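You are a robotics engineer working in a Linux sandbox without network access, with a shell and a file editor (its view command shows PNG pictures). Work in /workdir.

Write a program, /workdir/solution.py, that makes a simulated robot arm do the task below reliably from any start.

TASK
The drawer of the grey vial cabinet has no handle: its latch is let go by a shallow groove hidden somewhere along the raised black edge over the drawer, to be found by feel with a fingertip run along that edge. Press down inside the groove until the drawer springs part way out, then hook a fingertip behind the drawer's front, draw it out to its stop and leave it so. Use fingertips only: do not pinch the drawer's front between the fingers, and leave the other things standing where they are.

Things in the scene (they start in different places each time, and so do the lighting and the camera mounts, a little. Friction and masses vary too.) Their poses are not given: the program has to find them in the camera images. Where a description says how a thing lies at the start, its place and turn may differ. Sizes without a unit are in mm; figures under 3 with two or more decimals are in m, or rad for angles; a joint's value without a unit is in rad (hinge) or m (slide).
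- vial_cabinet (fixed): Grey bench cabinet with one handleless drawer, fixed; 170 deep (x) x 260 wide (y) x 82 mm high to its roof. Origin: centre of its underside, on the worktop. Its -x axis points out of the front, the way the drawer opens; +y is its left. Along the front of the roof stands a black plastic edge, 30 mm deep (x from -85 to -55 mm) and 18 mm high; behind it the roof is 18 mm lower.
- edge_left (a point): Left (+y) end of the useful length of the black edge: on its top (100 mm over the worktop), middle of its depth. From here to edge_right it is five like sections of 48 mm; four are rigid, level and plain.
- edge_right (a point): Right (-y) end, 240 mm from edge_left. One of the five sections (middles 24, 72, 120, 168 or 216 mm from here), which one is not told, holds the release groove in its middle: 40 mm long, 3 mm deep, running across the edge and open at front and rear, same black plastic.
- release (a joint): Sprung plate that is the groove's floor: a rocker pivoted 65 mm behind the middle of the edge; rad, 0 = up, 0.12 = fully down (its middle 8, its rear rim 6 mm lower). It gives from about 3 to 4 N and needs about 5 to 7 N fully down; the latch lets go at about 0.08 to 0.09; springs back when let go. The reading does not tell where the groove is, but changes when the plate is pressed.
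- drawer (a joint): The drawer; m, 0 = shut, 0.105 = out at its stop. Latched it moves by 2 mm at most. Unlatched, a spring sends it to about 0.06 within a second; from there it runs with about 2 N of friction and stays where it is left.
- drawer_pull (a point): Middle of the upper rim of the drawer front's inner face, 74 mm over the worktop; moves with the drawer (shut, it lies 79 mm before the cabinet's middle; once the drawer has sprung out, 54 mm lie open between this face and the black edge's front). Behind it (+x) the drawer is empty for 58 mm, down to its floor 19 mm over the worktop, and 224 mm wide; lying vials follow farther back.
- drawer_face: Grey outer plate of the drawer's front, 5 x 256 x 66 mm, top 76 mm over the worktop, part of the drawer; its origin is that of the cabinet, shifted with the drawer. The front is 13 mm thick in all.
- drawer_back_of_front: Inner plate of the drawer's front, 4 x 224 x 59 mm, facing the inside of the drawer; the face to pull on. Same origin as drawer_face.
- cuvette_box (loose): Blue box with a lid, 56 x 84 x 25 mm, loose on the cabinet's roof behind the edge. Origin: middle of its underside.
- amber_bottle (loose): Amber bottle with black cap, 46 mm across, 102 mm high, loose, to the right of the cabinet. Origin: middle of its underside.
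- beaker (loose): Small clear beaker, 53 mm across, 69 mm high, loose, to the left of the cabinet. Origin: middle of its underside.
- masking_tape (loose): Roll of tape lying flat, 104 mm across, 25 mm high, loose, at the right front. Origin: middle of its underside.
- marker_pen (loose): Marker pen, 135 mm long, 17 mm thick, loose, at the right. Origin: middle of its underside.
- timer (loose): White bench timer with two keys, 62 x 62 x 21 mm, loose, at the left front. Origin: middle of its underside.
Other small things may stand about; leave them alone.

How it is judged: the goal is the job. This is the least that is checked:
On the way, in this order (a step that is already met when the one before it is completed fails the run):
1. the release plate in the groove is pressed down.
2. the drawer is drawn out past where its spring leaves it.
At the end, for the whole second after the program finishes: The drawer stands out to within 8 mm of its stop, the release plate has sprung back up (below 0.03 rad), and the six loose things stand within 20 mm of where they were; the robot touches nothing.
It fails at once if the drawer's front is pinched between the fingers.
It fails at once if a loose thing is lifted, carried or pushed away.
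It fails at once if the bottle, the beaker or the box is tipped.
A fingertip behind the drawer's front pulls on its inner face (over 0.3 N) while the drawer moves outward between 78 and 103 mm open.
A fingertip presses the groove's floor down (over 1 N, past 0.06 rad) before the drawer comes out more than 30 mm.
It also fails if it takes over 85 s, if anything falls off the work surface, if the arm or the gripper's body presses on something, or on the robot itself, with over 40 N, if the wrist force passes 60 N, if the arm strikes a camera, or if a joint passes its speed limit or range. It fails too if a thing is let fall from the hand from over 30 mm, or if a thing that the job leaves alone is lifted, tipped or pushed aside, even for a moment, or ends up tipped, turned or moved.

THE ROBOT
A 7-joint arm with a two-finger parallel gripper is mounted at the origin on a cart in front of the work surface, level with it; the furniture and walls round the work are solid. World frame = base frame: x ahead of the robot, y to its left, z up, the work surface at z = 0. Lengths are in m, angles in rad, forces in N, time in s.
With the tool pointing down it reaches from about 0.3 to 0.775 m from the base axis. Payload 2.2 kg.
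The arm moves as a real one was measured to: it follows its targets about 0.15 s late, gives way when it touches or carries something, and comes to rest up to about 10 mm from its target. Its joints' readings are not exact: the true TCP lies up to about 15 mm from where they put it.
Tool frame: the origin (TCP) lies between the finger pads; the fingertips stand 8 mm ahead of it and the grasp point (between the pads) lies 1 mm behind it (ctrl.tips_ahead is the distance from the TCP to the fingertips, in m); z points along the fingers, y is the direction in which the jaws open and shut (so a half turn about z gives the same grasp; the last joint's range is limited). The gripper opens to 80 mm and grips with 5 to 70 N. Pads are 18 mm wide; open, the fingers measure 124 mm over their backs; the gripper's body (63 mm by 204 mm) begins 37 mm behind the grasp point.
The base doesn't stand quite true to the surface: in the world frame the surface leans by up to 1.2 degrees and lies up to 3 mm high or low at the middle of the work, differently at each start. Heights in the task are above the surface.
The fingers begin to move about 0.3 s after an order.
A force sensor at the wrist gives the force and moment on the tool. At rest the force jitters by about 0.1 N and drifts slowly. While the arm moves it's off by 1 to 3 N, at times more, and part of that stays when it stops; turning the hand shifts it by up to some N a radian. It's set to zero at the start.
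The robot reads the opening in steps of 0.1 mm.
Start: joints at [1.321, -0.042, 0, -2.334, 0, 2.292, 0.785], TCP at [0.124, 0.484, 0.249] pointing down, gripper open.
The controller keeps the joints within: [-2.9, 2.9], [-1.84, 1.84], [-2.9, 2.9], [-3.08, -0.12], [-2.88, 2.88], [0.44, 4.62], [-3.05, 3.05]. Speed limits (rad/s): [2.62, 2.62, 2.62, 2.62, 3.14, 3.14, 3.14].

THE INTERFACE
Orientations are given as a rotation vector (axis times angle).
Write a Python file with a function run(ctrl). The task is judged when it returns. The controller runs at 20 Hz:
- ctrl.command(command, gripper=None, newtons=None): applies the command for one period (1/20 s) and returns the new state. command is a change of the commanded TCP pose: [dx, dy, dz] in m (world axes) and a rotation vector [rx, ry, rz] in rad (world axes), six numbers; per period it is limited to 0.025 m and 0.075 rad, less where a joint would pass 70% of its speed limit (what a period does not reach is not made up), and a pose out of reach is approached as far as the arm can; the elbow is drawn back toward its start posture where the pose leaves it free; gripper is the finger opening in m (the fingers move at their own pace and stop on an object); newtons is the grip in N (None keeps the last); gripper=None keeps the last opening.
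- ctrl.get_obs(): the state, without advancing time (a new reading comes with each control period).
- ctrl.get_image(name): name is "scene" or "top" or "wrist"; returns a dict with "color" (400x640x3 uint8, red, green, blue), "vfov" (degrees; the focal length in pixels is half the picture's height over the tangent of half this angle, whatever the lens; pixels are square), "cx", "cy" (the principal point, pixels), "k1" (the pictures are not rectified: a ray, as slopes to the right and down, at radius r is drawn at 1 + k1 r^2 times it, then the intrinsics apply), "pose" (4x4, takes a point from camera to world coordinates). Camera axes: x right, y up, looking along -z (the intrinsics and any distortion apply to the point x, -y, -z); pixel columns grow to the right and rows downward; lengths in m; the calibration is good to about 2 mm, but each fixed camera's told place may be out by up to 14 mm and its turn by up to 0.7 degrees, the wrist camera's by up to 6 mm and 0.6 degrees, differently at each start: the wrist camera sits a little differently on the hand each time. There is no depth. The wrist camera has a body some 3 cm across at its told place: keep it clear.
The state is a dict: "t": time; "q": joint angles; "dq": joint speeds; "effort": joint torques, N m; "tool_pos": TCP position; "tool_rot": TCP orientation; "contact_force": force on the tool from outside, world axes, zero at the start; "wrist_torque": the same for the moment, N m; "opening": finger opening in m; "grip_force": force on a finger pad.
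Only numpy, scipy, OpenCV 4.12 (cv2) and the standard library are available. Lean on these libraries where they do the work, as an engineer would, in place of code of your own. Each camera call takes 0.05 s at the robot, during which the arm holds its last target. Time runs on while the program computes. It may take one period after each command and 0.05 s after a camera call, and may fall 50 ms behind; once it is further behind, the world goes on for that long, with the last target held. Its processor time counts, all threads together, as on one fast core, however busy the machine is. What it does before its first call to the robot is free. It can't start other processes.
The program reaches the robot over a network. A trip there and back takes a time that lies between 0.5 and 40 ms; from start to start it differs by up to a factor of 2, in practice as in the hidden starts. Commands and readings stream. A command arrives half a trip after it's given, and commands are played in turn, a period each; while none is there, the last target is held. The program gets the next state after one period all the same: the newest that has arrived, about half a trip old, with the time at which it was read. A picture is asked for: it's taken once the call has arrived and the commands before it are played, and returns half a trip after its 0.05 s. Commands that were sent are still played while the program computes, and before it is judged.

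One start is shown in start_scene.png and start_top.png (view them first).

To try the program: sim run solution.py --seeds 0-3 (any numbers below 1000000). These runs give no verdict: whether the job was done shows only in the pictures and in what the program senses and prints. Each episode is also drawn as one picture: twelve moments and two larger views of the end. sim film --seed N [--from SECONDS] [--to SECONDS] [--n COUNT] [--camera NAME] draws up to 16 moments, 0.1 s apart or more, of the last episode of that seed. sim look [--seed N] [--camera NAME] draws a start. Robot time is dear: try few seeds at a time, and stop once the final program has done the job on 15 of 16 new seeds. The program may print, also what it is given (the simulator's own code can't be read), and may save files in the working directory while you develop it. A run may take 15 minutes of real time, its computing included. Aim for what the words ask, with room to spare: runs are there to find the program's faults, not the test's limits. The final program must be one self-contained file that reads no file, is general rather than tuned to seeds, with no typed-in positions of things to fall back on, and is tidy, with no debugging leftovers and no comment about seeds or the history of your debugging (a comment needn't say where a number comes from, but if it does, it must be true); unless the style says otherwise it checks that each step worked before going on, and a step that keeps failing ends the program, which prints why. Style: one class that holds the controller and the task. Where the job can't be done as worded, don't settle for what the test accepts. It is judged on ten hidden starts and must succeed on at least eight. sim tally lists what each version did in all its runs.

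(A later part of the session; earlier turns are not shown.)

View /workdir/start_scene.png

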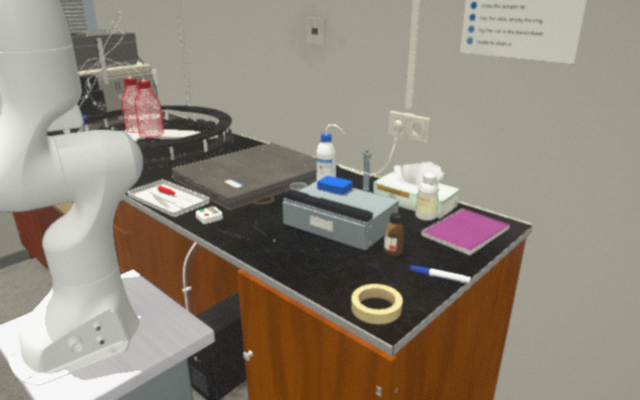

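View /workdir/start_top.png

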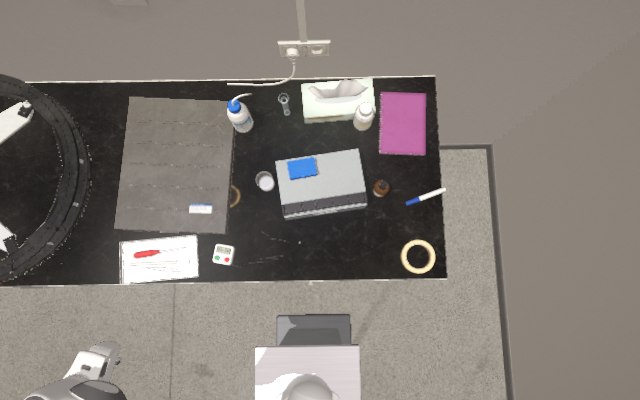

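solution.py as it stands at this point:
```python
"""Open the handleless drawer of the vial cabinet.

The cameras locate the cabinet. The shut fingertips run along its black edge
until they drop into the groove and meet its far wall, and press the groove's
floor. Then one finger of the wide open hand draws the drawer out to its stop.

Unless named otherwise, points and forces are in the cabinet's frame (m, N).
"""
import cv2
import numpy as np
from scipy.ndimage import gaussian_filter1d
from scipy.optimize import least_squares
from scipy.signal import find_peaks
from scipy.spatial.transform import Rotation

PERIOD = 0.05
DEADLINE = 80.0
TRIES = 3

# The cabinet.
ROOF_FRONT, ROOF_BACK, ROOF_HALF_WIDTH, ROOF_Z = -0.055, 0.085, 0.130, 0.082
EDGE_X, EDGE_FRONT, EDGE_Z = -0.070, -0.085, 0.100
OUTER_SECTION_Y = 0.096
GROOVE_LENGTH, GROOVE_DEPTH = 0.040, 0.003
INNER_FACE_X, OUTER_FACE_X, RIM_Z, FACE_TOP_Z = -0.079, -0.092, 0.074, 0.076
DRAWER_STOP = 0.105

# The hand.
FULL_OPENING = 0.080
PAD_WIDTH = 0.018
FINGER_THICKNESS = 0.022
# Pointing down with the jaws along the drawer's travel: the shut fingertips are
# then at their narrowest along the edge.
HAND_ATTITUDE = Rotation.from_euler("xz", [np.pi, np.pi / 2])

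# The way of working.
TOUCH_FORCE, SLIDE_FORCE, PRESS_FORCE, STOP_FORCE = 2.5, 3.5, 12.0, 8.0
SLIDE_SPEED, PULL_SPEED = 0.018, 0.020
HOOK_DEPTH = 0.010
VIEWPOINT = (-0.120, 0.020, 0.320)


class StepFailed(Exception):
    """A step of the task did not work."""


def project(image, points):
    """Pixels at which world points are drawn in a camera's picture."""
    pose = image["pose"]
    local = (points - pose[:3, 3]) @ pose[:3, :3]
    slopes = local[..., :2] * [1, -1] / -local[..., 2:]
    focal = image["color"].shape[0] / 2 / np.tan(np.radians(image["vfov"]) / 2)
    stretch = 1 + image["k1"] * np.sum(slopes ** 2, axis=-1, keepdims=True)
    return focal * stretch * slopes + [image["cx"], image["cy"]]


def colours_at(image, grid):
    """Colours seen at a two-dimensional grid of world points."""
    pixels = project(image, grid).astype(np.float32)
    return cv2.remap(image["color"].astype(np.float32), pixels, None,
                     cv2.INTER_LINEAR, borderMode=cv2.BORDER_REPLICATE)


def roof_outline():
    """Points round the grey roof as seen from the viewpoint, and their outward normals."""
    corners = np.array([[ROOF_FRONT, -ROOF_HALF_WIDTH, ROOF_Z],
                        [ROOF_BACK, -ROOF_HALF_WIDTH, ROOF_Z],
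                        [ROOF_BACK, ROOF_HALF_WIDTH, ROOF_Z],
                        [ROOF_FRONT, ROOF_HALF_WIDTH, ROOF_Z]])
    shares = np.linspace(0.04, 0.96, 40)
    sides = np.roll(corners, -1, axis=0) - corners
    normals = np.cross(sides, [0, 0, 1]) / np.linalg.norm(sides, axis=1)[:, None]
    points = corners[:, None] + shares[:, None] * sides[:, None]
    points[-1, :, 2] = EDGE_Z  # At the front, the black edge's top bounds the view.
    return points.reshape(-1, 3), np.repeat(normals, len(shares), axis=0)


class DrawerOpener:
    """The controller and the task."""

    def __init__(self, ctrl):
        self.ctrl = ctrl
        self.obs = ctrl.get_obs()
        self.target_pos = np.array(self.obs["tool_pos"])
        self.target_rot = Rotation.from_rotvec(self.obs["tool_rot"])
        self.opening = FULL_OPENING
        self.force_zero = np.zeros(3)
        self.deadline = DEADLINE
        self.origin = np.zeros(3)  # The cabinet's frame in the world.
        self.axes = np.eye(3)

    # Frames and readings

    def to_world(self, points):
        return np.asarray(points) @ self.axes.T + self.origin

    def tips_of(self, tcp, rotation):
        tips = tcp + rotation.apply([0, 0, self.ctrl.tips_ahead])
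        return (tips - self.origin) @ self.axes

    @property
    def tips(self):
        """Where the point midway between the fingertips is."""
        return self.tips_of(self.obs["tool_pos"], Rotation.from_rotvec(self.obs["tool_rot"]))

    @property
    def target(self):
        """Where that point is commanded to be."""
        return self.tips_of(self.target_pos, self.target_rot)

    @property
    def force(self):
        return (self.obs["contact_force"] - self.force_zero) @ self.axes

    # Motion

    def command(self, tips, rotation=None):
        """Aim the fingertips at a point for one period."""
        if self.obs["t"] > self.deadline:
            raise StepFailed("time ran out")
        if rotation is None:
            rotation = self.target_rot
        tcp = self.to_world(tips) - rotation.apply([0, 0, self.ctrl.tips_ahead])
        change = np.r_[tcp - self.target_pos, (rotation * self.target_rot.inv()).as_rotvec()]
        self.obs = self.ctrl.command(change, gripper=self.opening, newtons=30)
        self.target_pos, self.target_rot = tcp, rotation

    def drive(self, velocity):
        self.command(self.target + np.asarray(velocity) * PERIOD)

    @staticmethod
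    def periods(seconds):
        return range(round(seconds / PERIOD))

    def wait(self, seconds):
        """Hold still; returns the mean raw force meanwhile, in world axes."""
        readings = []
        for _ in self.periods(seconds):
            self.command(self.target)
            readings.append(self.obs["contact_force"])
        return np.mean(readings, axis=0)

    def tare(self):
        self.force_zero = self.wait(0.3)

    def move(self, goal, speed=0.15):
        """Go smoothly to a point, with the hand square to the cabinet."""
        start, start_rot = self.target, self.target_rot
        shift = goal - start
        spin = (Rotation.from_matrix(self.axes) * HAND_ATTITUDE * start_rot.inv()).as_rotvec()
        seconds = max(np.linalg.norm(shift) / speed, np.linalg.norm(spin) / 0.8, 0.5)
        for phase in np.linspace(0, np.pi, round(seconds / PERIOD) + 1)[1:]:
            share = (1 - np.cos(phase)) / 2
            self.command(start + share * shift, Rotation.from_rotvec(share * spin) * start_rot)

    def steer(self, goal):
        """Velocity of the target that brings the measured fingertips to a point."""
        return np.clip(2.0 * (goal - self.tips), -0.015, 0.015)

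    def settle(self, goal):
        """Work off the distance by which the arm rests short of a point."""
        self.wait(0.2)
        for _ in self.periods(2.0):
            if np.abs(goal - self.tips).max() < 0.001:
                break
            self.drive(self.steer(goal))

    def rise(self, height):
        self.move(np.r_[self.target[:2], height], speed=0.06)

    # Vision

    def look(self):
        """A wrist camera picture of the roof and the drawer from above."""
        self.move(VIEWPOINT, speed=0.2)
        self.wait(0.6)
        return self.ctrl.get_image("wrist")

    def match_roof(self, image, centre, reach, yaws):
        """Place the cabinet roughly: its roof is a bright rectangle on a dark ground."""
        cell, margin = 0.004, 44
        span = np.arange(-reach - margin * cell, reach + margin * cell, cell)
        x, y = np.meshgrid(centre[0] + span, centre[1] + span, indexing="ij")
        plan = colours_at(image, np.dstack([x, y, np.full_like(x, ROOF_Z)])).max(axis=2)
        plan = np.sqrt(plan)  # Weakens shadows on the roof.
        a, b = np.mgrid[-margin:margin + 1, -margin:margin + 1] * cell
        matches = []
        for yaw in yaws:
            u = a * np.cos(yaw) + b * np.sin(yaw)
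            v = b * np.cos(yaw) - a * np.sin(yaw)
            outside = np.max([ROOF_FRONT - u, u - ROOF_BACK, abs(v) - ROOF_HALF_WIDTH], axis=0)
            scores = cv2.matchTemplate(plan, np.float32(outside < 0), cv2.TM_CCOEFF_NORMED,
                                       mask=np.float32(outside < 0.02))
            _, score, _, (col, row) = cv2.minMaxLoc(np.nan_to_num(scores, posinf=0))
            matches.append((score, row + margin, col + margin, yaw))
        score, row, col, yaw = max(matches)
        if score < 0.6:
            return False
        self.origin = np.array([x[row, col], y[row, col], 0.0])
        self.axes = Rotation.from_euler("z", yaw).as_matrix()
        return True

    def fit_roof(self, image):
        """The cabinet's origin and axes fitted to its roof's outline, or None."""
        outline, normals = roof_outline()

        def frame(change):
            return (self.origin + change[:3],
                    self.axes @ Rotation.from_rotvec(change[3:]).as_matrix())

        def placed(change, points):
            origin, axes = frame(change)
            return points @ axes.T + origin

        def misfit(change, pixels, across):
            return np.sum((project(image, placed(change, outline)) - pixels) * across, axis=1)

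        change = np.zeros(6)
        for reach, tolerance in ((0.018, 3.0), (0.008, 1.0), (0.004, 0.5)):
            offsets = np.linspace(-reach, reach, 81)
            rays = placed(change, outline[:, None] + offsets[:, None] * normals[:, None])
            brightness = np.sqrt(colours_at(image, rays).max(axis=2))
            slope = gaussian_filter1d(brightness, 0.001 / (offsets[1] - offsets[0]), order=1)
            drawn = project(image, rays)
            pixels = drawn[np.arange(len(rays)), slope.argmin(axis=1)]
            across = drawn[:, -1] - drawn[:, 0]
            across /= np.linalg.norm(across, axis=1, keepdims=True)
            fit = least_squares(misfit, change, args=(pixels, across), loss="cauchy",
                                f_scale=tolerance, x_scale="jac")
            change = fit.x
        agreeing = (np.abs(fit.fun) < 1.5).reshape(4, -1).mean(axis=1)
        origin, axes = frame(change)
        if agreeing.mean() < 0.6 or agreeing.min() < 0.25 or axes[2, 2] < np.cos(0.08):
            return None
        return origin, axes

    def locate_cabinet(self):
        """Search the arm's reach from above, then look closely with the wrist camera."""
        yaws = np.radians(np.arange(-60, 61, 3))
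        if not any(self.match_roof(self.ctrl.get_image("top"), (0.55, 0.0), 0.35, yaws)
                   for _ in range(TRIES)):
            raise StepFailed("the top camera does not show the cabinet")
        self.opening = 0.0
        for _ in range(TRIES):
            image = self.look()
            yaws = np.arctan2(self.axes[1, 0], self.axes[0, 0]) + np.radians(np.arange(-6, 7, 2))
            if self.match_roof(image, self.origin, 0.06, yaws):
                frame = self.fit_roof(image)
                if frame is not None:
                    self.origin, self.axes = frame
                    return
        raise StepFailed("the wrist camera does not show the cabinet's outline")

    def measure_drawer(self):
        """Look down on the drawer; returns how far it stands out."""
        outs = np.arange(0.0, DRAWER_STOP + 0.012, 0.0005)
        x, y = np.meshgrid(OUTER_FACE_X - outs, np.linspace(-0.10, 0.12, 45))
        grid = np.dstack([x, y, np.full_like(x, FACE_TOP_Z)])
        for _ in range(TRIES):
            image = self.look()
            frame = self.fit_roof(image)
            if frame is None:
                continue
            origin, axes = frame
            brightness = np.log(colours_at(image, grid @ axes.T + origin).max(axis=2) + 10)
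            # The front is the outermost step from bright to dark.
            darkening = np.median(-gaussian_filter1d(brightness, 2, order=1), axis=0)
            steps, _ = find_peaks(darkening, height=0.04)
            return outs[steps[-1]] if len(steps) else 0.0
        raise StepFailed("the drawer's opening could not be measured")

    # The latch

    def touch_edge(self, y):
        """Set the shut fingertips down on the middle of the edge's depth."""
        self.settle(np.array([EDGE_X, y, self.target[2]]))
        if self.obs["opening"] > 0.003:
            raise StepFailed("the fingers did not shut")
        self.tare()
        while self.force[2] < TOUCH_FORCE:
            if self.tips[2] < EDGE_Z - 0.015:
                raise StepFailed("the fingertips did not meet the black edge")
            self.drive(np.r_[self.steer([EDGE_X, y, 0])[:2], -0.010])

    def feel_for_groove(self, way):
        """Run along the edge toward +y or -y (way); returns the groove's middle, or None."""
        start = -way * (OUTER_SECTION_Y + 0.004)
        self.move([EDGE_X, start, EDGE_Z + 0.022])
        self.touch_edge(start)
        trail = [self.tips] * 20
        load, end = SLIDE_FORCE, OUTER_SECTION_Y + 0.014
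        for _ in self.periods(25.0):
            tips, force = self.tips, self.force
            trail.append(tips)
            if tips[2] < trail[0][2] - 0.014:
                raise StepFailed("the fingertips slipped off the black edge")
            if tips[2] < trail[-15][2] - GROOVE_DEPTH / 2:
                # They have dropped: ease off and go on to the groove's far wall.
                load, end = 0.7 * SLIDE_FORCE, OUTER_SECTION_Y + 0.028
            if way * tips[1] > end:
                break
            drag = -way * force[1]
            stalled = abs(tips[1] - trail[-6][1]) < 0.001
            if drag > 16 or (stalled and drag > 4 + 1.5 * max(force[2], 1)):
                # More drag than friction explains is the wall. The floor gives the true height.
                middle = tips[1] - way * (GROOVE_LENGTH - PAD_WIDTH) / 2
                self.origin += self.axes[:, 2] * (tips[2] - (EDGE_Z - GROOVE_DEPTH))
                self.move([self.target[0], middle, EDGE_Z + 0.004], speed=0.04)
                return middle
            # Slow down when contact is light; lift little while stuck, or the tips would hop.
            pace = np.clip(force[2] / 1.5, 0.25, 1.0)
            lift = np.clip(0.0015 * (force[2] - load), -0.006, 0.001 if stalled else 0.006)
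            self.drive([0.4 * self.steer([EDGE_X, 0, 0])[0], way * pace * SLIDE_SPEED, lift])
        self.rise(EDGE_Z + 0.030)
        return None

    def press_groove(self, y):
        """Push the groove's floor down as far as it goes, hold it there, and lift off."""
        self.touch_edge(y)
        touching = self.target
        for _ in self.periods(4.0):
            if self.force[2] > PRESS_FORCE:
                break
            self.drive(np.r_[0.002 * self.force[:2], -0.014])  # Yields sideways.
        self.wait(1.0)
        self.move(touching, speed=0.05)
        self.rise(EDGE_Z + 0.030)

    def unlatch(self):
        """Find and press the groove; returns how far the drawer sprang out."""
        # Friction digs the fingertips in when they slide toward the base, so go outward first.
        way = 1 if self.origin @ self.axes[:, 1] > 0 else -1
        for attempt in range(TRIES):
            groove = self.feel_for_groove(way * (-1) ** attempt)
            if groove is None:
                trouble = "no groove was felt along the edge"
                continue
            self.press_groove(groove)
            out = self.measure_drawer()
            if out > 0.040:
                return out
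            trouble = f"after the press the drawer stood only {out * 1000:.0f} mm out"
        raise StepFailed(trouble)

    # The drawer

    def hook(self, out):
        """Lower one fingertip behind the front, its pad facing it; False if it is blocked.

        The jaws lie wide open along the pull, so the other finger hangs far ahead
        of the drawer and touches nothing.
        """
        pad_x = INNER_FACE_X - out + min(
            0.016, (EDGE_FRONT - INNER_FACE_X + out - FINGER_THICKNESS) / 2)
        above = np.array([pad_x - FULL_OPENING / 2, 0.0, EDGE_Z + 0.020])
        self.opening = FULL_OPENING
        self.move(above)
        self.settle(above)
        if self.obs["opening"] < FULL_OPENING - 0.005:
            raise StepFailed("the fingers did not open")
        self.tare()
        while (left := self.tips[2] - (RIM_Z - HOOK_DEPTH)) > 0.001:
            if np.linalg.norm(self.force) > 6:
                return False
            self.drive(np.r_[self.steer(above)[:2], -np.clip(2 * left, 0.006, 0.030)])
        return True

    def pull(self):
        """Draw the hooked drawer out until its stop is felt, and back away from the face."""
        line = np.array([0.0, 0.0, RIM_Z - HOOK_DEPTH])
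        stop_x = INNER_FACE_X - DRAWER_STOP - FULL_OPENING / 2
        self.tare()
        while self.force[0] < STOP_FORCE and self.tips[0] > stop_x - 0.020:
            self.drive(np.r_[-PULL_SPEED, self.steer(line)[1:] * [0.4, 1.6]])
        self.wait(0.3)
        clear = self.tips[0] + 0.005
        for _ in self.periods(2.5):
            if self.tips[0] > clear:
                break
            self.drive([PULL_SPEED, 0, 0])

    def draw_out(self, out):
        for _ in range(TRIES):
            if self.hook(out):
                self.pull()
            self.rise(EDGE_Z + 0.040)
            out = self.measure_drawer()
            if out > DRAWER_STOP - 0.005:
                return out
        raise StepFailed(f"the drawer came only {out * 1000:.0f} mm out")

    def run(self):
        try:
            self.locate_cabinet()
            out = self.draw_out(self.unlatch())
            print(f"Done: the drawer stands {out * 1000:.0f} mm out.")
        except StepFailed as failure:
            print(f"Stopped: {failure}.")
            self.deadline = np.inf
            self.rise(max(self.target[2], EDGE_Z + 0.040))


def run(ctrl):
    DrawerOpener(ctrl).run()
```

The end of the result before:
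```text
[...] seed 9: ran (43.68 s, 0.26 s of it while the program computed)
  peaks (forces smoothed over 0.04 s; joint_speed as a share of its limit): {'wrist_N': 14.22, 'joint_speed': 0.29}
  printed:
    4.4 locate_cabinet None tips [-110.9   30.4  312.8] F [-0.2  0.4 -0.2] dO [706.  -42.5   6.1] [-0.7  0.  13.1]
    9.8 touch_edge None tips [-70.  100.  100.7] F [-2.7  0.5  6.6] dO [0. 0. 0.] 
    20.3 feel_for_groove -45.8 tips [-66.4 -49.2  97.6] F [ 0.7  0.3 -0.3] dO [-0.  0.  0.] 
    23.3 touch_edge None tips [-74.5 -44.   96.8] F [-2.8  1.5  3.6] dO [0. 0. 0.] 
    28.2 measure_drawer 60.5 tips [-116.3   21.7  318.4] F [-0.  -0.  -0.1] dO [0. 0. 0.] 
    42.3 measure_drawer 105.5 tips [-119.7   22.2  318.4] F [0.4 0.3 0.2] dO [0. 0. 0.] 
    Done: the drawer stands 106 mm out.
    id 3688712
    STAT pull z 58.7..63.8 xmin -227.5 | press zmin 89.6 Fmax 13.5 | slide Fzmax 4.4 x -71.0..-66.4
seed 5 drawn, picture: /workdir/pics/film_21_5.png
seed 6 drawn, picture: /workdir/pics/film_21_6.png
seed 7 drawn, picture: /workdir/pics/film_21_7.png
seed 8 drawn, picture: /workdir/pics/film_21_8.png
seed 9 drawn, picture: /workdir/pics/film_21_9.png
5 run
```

```bash
cd /workdir; sed -i 's/Done: the drawer stands {out/Done: the camera shows the drawer {out/' solution.py; cat > dev/off.py <<'E'
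import sys,glob,pickle,numpy as np
src=open('solution.py').read().replace("        if score < 0.6","        print('score %.2f'%score,end=' ')\n        if score < 0.6").replace("        if agreeing.mean()","        print(agreeing.round(2),end=' ')\n        if agreeing.mean()").replace("            return outs[","            print('pk',darkening[steps[-1:]].round(2),'beyond %.3f'%darkening[min(steps[-1]+10,len(outs)-1) if len(steps) else 0:].max(),end=' ')\n            return outs[")
exec(src)
for f in sorted(glob.glob('dev/r_*.pkl')):
    I=pickle.load(open(f,'rb'))['ims']
    if len(I)<5: continue
    class C:
        get_obs=lambda s:I[0]['obs']; get_image=lambda s,n:I[0]
    o=DrawerOpener(C()); o.look=lambda:I[1]; o.locate_cabinet(); print('shut',o.measure_drawer(),end=' | '); o.look=lambda:I[-1]; print(o.measure_drawer())
E
python3 dev/off.py; sed -n '1,45p;225,400p' solution.py
```

```text
score 0.89 score 0.89 [1. 1. 1. 1.] [1.   1.   1.   0.98] pk [0.13] beyond 0.007 shut 0.006500000000000001 | [1.   1.   1.   0.98] pk [0.18] beyond 0.001 0.1055
score 0.93 score 0.83 [1.   0.85 1.   0.95] [1.   0.88 1.   0.95] pk [0.13] beyond 0.007 shut 0.008 | [1.   0.88 1.   1.  ] pk [0.21] beyond 0.005 0.1055
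score 0.91 score 0.88 [1.   0.92 1.   1.  ] [1.   0.92 1.   1.  ] pk [0.17] beyond 0.005 shut 0.007 | [1.   0.92 1.   0.98] pk [0.19] beyond 0.002 0.106
score 0.91 score 0.91 [1.   1.   1.   0.98] [1.   1.   1.   0.98] pk [0.12] beyond 0.005 shut 0.0055 | [1.   1.   1.   0.98] pk [0.23] beyond 0.001 0.106
score 0.92 score 0.87 [1.   0.92 1.   1.  ] [1.   0.92 1.   1.  ] pk [0.12] beyond 0.004 shut 0.006500000000000001 | [1.   0.92 1.   1.  ] pk [0.19] beyond 0.002 0.105
score 0.91 score 0.88 [1.   0.92 1.   1.  ] [1.  0.9 1.  1. ] pk [0.1] beyond 0.005 shut 0.006 | [1.   0.88 1.   1.  ] pk [0.15] beyond 0.004 0.1055
score 0.93 score 0.87 [1.  0.9 1.  1. ] [1.  0.9 1.  1. ] pk [0.17] beyond 0.005 shut 0.01 | [1.   0.95 1.   1.  ] pk [0.22] beyond 0.001 0.106
score 0.93 score 0.86 [1.   0.82 1.   1.  ] [1.   0.82 1.   1.  ] pk [0.18] beyond 0.009 shut 0.007 | [1.   0.82 1.   1.  ] pk [0.19] beyond 0.001 0.1055
score 0.93 score 0.93 [1. 1. 1. 1.] [1. 1. 1. 1.] pk [0.11] beyond 0.006 shut 0.0105 | [1.   1.   1.   0.98] pk [0.18] beyond 0.004 0.106
"""Open the handleless drawer of the vial cabinet.

The cameras locate the cabinet. The shut fingertips run along its black edge
until they drop into the groove and meet its far wall, and press the groove's
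floor. Then one finger of the wide open hand draws the drawer out to its stop.

Unless named otherwise, points and forces are in the cabinet's frame (m, N).
"""
import cv2
import numpy as np
from scipy.ndimage import gaussian_filter1d
from scipy.optimize import least_squares
from scipy.signal import find_peaks
from scipy.spatial.transform import Rotation

PERIOD = 0.05
DEADLINE = 80.0
TRIES = 3

# The cabinet.
ROOF_FRONT, ROOF_BACK, ROOF_HALF_WIDTH, ROOF_Z = -0.055, 0.085, 0.130, 0.082
EDGE_X, EDGE_FRONT, EDGE_Z = -0.070, -0.085, 0.100
OUTER_SECTION_Y = 0.096
GROOVE_LENGTH, GROOVE_DEPTH = 0.040, 0.003
INNER_FACE_X, OUTER_FACE_X, RIM_Z, FACE_TOP_Z = -0.079, -0.092, 0.074, 0.076
DRAWER_STOP = 0.105

# The hand.
FULL_OPENING = 0.080
PAD_WIDTH = 0.018
FINGER_THICKNESS = 0.022
# Pointing down with the jaws along the drawer's travel: the shut fingertips are
# then at their narrowest along the edge.
HAND_ATTITUDE = Rotation.from_euler("xz", [np.pi, np.pi / 2])

# The way of working.
TOUCH_FORCE, SLIDE_FORCE, PRESS_FORCE, STOP_FORCE = 2.5, 3.5, 12.0, 8.0
SLIDE_SPEED, PULL_SPEED = 0.018, 0.020
HOOK_DEPTH = 0.010
VIEWPOINT = (-0.120, 0.020, 0.320)


class StepFailed(Exception):
    """A step of the task did not work."""

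            pixels = drawn[np.arange(len(rays)), slope.argmin(axis=1)]
            across = drawn[:, -1] - drawn[:, 0]
            across /= np.linalg.norm(across, axis=1, keepdims=True)
            fit = least_squares(misfit, change, args=(pixels, across), loss="cauchy",
                                f_scale=tolerance, x_scale="jac")
            change = fit.x
        agreeing = (np.abs(fit.fun) < 1.5).reshape(4, -1).mean(axis=1)
        origin, axes = frame(change)
        if agreeing.mean() < 0.6 or agreeing.min() < 0.25 or axes[2, 2] < np.cos(0.08):
            return None
        return origin, axes

    def locate_cabinet(self):
        """Search the arm's reach from above, then look closely with the wrist camera."""
        yaws = np.radians(np.arange(-60, 61, 3))
        if not any(self.match_roof(self.ctrl.get_image("top"), (0.55, 0.0), 0.35, yaws)
                   for _ in range(TRIES)):
            raise StepFailed("the top camera does not show the cabinet")
        self.opening = 0.0
        for _ in range(TRIES):
            image = self.look()
            yaws = np.arctan2(self.axes[1, 0], self.axes[0, 0]) + np.radians(np.arange(-6, 7, 2))
            if self.match_roof(image, self.origin, 0.06, yaws):
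                frame = self.fit_roof(image)
                if frame is not None:
                    self.origin, self.axes = frame
                    return
        raise StepFailed("the wrist camera does not show the cabinet's outline")

    def measure_drawer(self):
        """Look down on the drawer; returns how far it stands out."""
        outs = np.arange(0.0, DRAWER_STOP + 0.012, 0.0005)
        x, y = np.meshgrid(OUTER_FACE_X - outs, np.linspace(-0.10, 0.12, 45))
        grid = np.dstack([x, y, np.full_like(x, FACE_TOP_Z)])
        for _ in range(TRIES):
            image = self.look()
            frame = self.fit_roof(image)
            if frame is None:
                continue
            origin, axes = frame
            brightness = np.log(colours_at(image, grid @ axes.T + origin).max(axis=2) + 10)
            # The front is the outermost step from bright to dark.
            darkening = np.median(-gaussian_filter1d(brightness, 2, order=1), axis=0)
            steps, _ = find_peaks(darkening, height=0.04)
            return outs[steps[-1]] if len(steps) else 0.0
        raise StepFailed("the drawer's opening could not be measured")

    # The latch

    def touch_edge(self, y):
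        """Set the shut fingertips down on the middle of the edge's depth."""
        self.settle(np.array([EDGE_X, y, self.target[2]]))
        if self.obs["opening"] > 0.003:
            raise StepFailed("the fingers did not shut")
        self.tare()
        while self.force[2] < TOUCH_FORCE:
            if self.tips[2] < EDGE_Z - 0.015:
                raise StepFailed("the fingertips did not meet the black edge")
            self.drive(np.r_[self.steer([EDGE_X, y, 0])[:2], -0.010])

    def feel_for_groove(self, way):
        """Run along the edge toward +y or -y (way); returns the groove's middle, or None."""
        start = -way * (OUTER_SECTION_Y + 0.004)
        self.move([EDGE_X, start, EDGE_Z + 0.022])
        self.touch_edge(start)
        trail = [self.tips] * 20
        load, end = SLIDE_FORCE, OUTER_SECTION_Y + 0.014
        for _ in self.periods(25.0):
            tips, force = self.tips, self.force
            trail.append(tips)
            if tips[2] < trail[0][2] - 0.014:
                raise StepFailed("the fingertips slipped off the black edge")
            if tips[2] < trail[-15][2] - GROOVE_DEPTH / 2:
                # They have dropped: ease off and go on to the groove's far wall.
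                load, end = 0.7 * SLIDE_FORCE, OUTER_SECTION_Y + 0.028
            if way * tips[1] > end:
                break
            drag = -way * force[1]
            stalled = abs(tips[1] - trail[-6][1]) < 0.001
            if drag > 16 or (stalled and drag > 4 + 1.5 * max(force[2], 1)):
                # More drag than friction explains is the wall. The floor gives the true height.
                middle = tips[1] - way * (GROOVE_LENGTH - PAD_WIDTH) / 2
                self.origin += self.axes[:, 2] * (tips[2] - (EDGE_Z - GROOVE_DEPTH))
                self.move([self.target[0], middle, EDGE_Z + 0.004], speed=0.04)
                return middle
            # Slow down when contact is light; lift little while stuck, or the tips would hop.
            pace = np.clip(force[2] / 1.5, 0.25, 1.0)
            lift = np.clip(0.0015 * (force[2] - load), -0.006, 0.001 if stalled else 0.006)
            self.drive([0.4 * self.steer([EDGE_X, 0, 0])[0], way * pace * SLIDE_SPEED, lift])
        self.rise(EDGE_Z + 0.030)
        return None

    def press_groove(self, y):
        """Push the groove's floor down as far as it goes, hold it there, and lift off."""
        self.touch_edge(y)
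        touching = self.target
        for _ in self.periods(4.0):
            if self.force[2] > PRESS_FORCE:
                break
            self.drive(np.r_[0.002 * self.force[:2], -0.014])  # Yields sideways.
        self.wait(1.0)
        self.move(touching, speed=0.05)
        self.rise(EDGE_Z + 0.030)

    def unlatch(self):
        """Find and press the groove; returns how far the drawer sprang out."""
        # Friction digs the fingertips in when they slide toward the base, so go outward first.
        way = 1 if self.origin @ self.axes[:, 1] > 0 else -1
        for attempt in range(TRIES):
            groove = self.feel_for_groove(way * (-1) ** attempt)
            if groove is None:
                trouble = "no groove was felt along the edge"
                continue
            self.press_groove(groove)
            out = self.measure_drawer()
            if out > 0.040:
                return out
            trouble = f"after the press the drawer stood only {out * 1000:.0f} mm out"
        raise StepFailed(trouble)

    # The drawer

    def hook(self, out):
        """Lower one fingertip behind the front, its pad facing it; False if it is blocked.

        The jaws lie wide open along the pull, so the other finger hangs far ahead
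        of the drawer and touches nothing.
        """
        pad_x = INNER_FACE_X - out + min(
            0.016, (EDGE_FRONT - INNER_FACE_X + out - FINGER_THICKNESS) / 2)
        above = np.array([pad_x - FULL_OPENING / 2, 0.0, EDGE_Z + 0.020])
        self.opening = FULL_OPENING
        self.move(above)
        self.settle(above)
        if self.obs["opening"] < FULL_OPENING - 0.005:
            raise StepFailed("the fingers did not open")
        self.tare()
        while (left := self.tips[2] - (RIM_Z - HOOK_DEPTH)) > 0.001:
            if np.linalg.norm(self.force) > 6:
                return False
            self.drive(np.r_[self.steer(above)[:2], -np.clip(2 * left, 0.006, 0.030)])
        return True

    def pull(self):
        """Draw the hooked drawer out until its stop is felt, and back away from the face."""
        line = np.array([0.0, 0.0, RIM_Z - HOOK_DEPTH])
        stop_x = INNER_FACE_X - DRAWER_STOP - FULL_OPENING / 2
        self.tare()
        while self.force[0] < STOP_FORCE and self.tips[0] > stop_x - 0.020:
            self.drive(np.r_[-PULL_SPEED, self.steer(line)[1:] * [0.4, 1.6]])
        self.wait(0.3)
        clear = self.tips[0] + 0.005
        for _ in self.periods(2.5):
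            if self.tips[0] > clear:
                break
            self.drive([PULL_SPEED, 0, 0])

    def draw_out(self, out):
        for _ in range(TRIES):
            if self.hook(out):
                self.pull()
            self.rise(EDGE_Z + 0.040)
            out = self.measure_drawer()
            if out > DRAWER_STOP - 0.005:
                return out
        raise StepFailed(f"the drawer came only {out * 1000:.0f} mm out")

    def run(self):
        try:
            self.locate_cabinet()
            out = self.draw_out(self.unlatch())
            print(f"Done: the camera shows the drawer {out * 1000:.0f} mm out.")
        except StepFailed as failure:
            print(f"Stopped: {failure}.")
            self.deadline = np.inf
            self.rise(max(self.target[2], EDGE_Z + 0.040))
```

```bash
cd /workdir; sim run solution.py --seeds 100-115 | grep -v printed; sim tally
```

```text
seed 100: ran (36.77 s, 0.27 s of it while the program computed)
  peaks (forces smoothed over 0.04 s; joint_speed as a share of its limit): {'wrist_N': 17.22, 'joint_speed': 0.28}
    Done: the camera shows the drawer 106 mm out.
seed 101: ran (43.53 s, 0.26 s of it while the program computed)
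  peaks (forces smoothed over 0.04 s; joint_speed as a share of its limit): {'wrist_N': 14.46, 'joint_speed': 0.29}
    Done: the camera shows the drawer 106 mm out.
seed 102: ran (37.65 s, 0.28 s of it while the program computed)
  peaks (forces smoothed over 0.04 s; joint_speed as a share of its limit): {'wrist_N': 16.86, 'joint_speed': 0.28}
    Done: the camera shows the drawer 106 mm out.
seed 103: ran (44.18 s, 0.26 s of it while the program computed)
  peaks (forces smoothed over 0.04 s; joint_speed as a share of its limit): {'wrist_N': 18.38, 'joint_speed': 0.28}
    Done: the camera shows the drawer 106 mm out.
seed 104: ran (43.12 s, 0.29 s of it while the program computed)
  peaks (forces smoothed over 0.04 s; joint_speed as a share of its limit): {'wrist_N': 17.2, 'joint_speed': 0.28}
    Done: the camera shows the drawer 106 mm out.
seed 105: ran (44.3 s, 0.29 s of it while the program computed)
  peaks (forces smoothed over 0.04 s; joint_speed as a share of its limit): {'wrist_N': 16.08, 'joint_speed': 0.31}
    Done: the camera shows the drawer 106 mm out.
seed 106: ran (41.53 s, 0.27 s of it while the program computed)
  peaks (forces smoothed over 0.04 s; joint_speed as a share of its limit): {'wrist_N': 15.84, 'joint_speed': 0.28}
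    Done: the camera shows the drawer 106 mm out.
seed 107: ran (36.06 s, 0.28 s of it while the program computed)
  peaks (forces smoothed over 0.04 s; joint_speed as a share of its limit): {'wrist_N': 16.85, 'joint_speed': 0.29}
    Done: the camera shows the drawer 106 mm out.
seed 108: ran (41.66 s, 0.28 s of it while the program computed)
  peaks (forces smoothed over 0.04 s; joint_speed as a share of its limit): {'wrist_N': 14.7, 'joint_speed': 0.28}
    Done: the camera shows the drawer 106 mm out.
seed 109: ran (46.78 s, 0.27 s of it while the program computed)
  peaks (forces smoothed over 0.04 s; joint_speed as a share of its limit): {'wrist_N': 14.33, 'joint_speed': 0.28}
    Done: the camera shows the drawer 106 mm out.
seed 110: ran (41.06 s, 0.27 s of it while the program computed)
  peaks (forces smoothed over 0.04 s; joint_speed as a share of its limit): {'wrist_N': 15.64, 'joint_speed': 0.28}
    Done: the camera shows the drawer 105 mm out.
seed 111: ran (35.07 s, 0.28 s of it while the program computed)
  peaks (forces smoothed over 0.04 s; joint_speed as a share of its limit): {'wrist_N': 18.4, 'joint_speed': 0.3}
    Done: the camera shows the drawer 106 mm out.
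seed 112: ran (38.54 s, 0.28 s of it while the program computed)
  peaks (forces smoothed over 0.04 s; joint_speed as a share of its limit): {'wrist_N': 16.69, 'joint_speed': 0.26}
    Done: the camera shows the drawer 106 mm out.
seed 113: ran (43.1 s, 0.27 s of it while the program computed)
  peaks (forces smoothed over 0.04 s; joint_speed as a share of its limit): {'wrist_N': 18.51, 'joint_speed': 0.33}
    Done: the camera shows the drawer 106 mm out.
seed 114: ran (45.46 s, 0.28 s of it while the program computed)
  peaks (forces smoothed over 0.04 s; joint_speed as a share of its limit): {'wrist_N': 14.43, 'joint_speed': 0.29}
    Done: the camera shows the drawer 107 mm out.
seed 115: ran (37.03 s, 0.27 s of it while the program computed)
  peaks (forces smoothed over 0.04 s; joint_speed as a share of its limit): {'wrist_N': 15.5, 'joint_speed': 0.31}
    Done: the camera shows the drawer 106 mm out.
seed 100 drawn, picture: /workdir/pics/film_37_100.png
seed 101 drawn, picture: /workdir/pics/film_37_101.png
seed 102 drawn, picture: /workdir/pics/film_37_102.png
seed 103 drawn, picture: /workdir/pics/film_37_103.png
seed 104 drawn, picture: /workdir/pics/film_37_104.png
seed 105 drawn, picture: /workdir/pics/film_37_105.png
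seed 106 drawn, picture: /workdir/pics/film_37_106.png
seed 107 drawn, picture: /workdir/pics/film_37_107.png
seed 108 drawn, picture: /workdir/pics/film_37_108.png
seed 109 drawn, picture: /workdir/pics/film_37_109.png
seed 110 drawn, picture: /workdir/pics/film_37_110.png
seed 111 drawn, picture: /workdir/pics/film_37_111.png
seed 112 drawn, picture: /workdir/pics/film_37_112.png
seed 113 drawn, picture: /workdir/pics/film_37_113.png
seed 114 drawn, picture: /workdir/pics/film_37_114.png
seed 115 drawn, picture: /workdir/pics/film_37_115.png
16 run
version 1, dev/grab.py: 8 runs, on seeds 0-7; peak wrist force 0 N, highest fall 0 mm, largest shift of a thing to be left alone 0 mm
version 2, dev/e1.py: 2 runs, on seeds 0-1; peak wrist force 21 N, highest fall 0 mm, largest shift of a thing to be left alone 0 mm
version 3, dev/d.py: 2 runs, on seeds 1-2; peak wrist force 17 N, highest fall 0 mm, largest shift of a thing to be left alone 0 mm
version 4, dev/d.py: 3 runs, on seeds 2-4; peak wrist force 18 N, highest fall 0 mm, largest shift of a thing to be left alone 0 mm
version 5, dev/d.py: 6 runs, on seeds 0,5-9; peak wrist force 16 N, highest fall 0 mm, largest shift of a thing to be left alone 0 mm
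version 6, solution.py as it stands: 16 runs, on seeds 100-115; peak wrist force 18 N, highest fall 0 mm, largest shift of a thing to be left alone 0 mm
```

```bash
cd /workdir; python3 -c "
import cv2,numpy as np
I=[cv2.resize(cv2.imread('pics/film_37_%d.png'%s)[675:,:600],(480,360),interpolation=cv2.INTER_AREA) for s in range(100,116)]
cv2.imwrite('dev/m.png',np.vstack([np.hstack(I[i:i+4]) for i in range(0,16,4)]))"
```

View /workdir/dev/m.png

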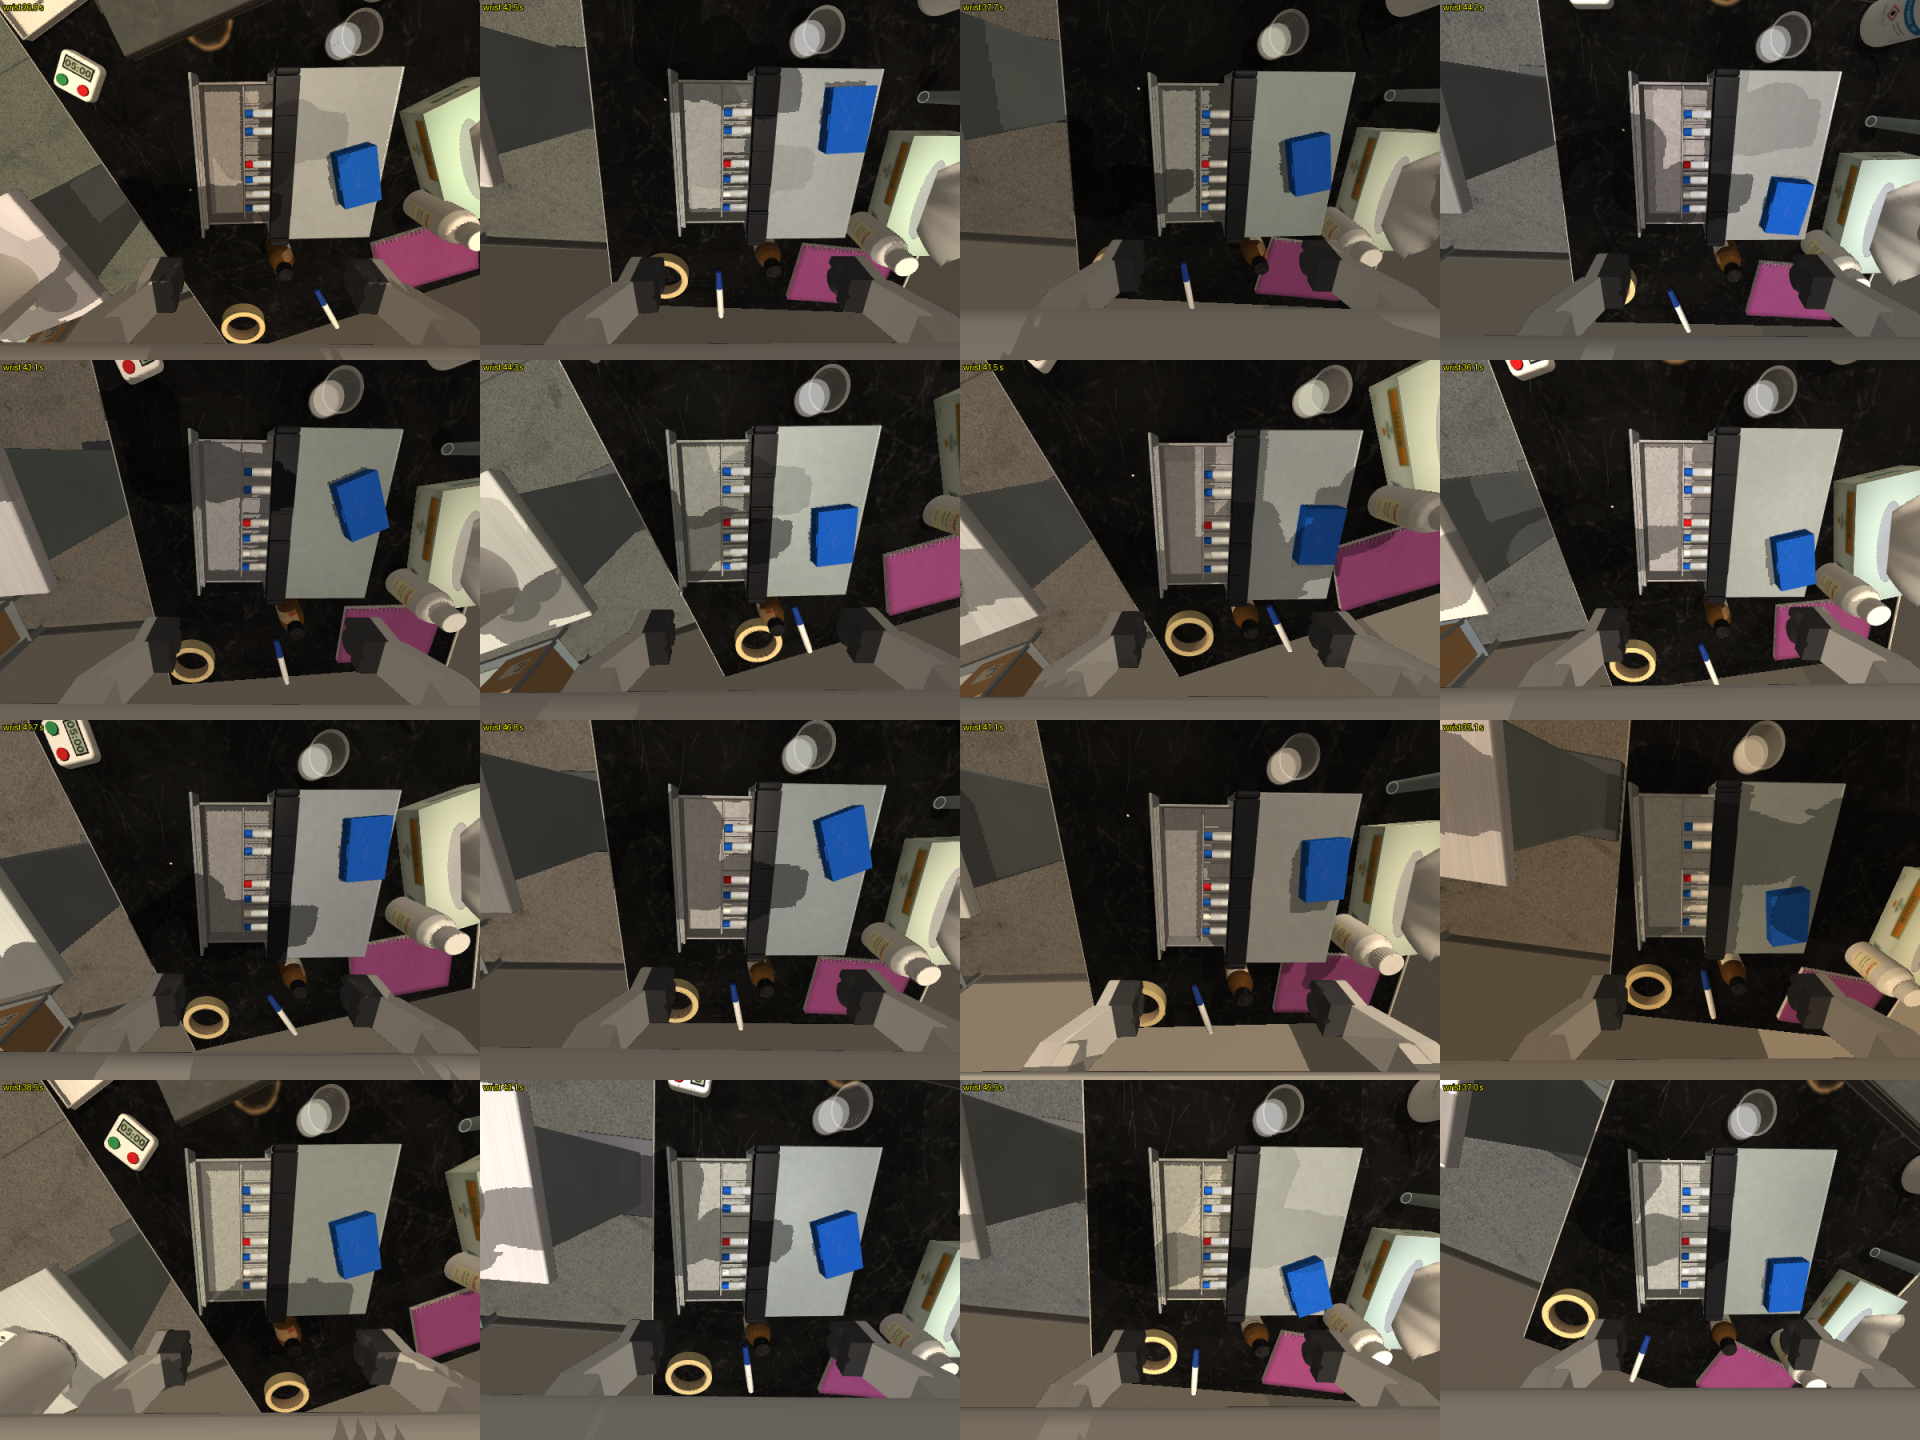

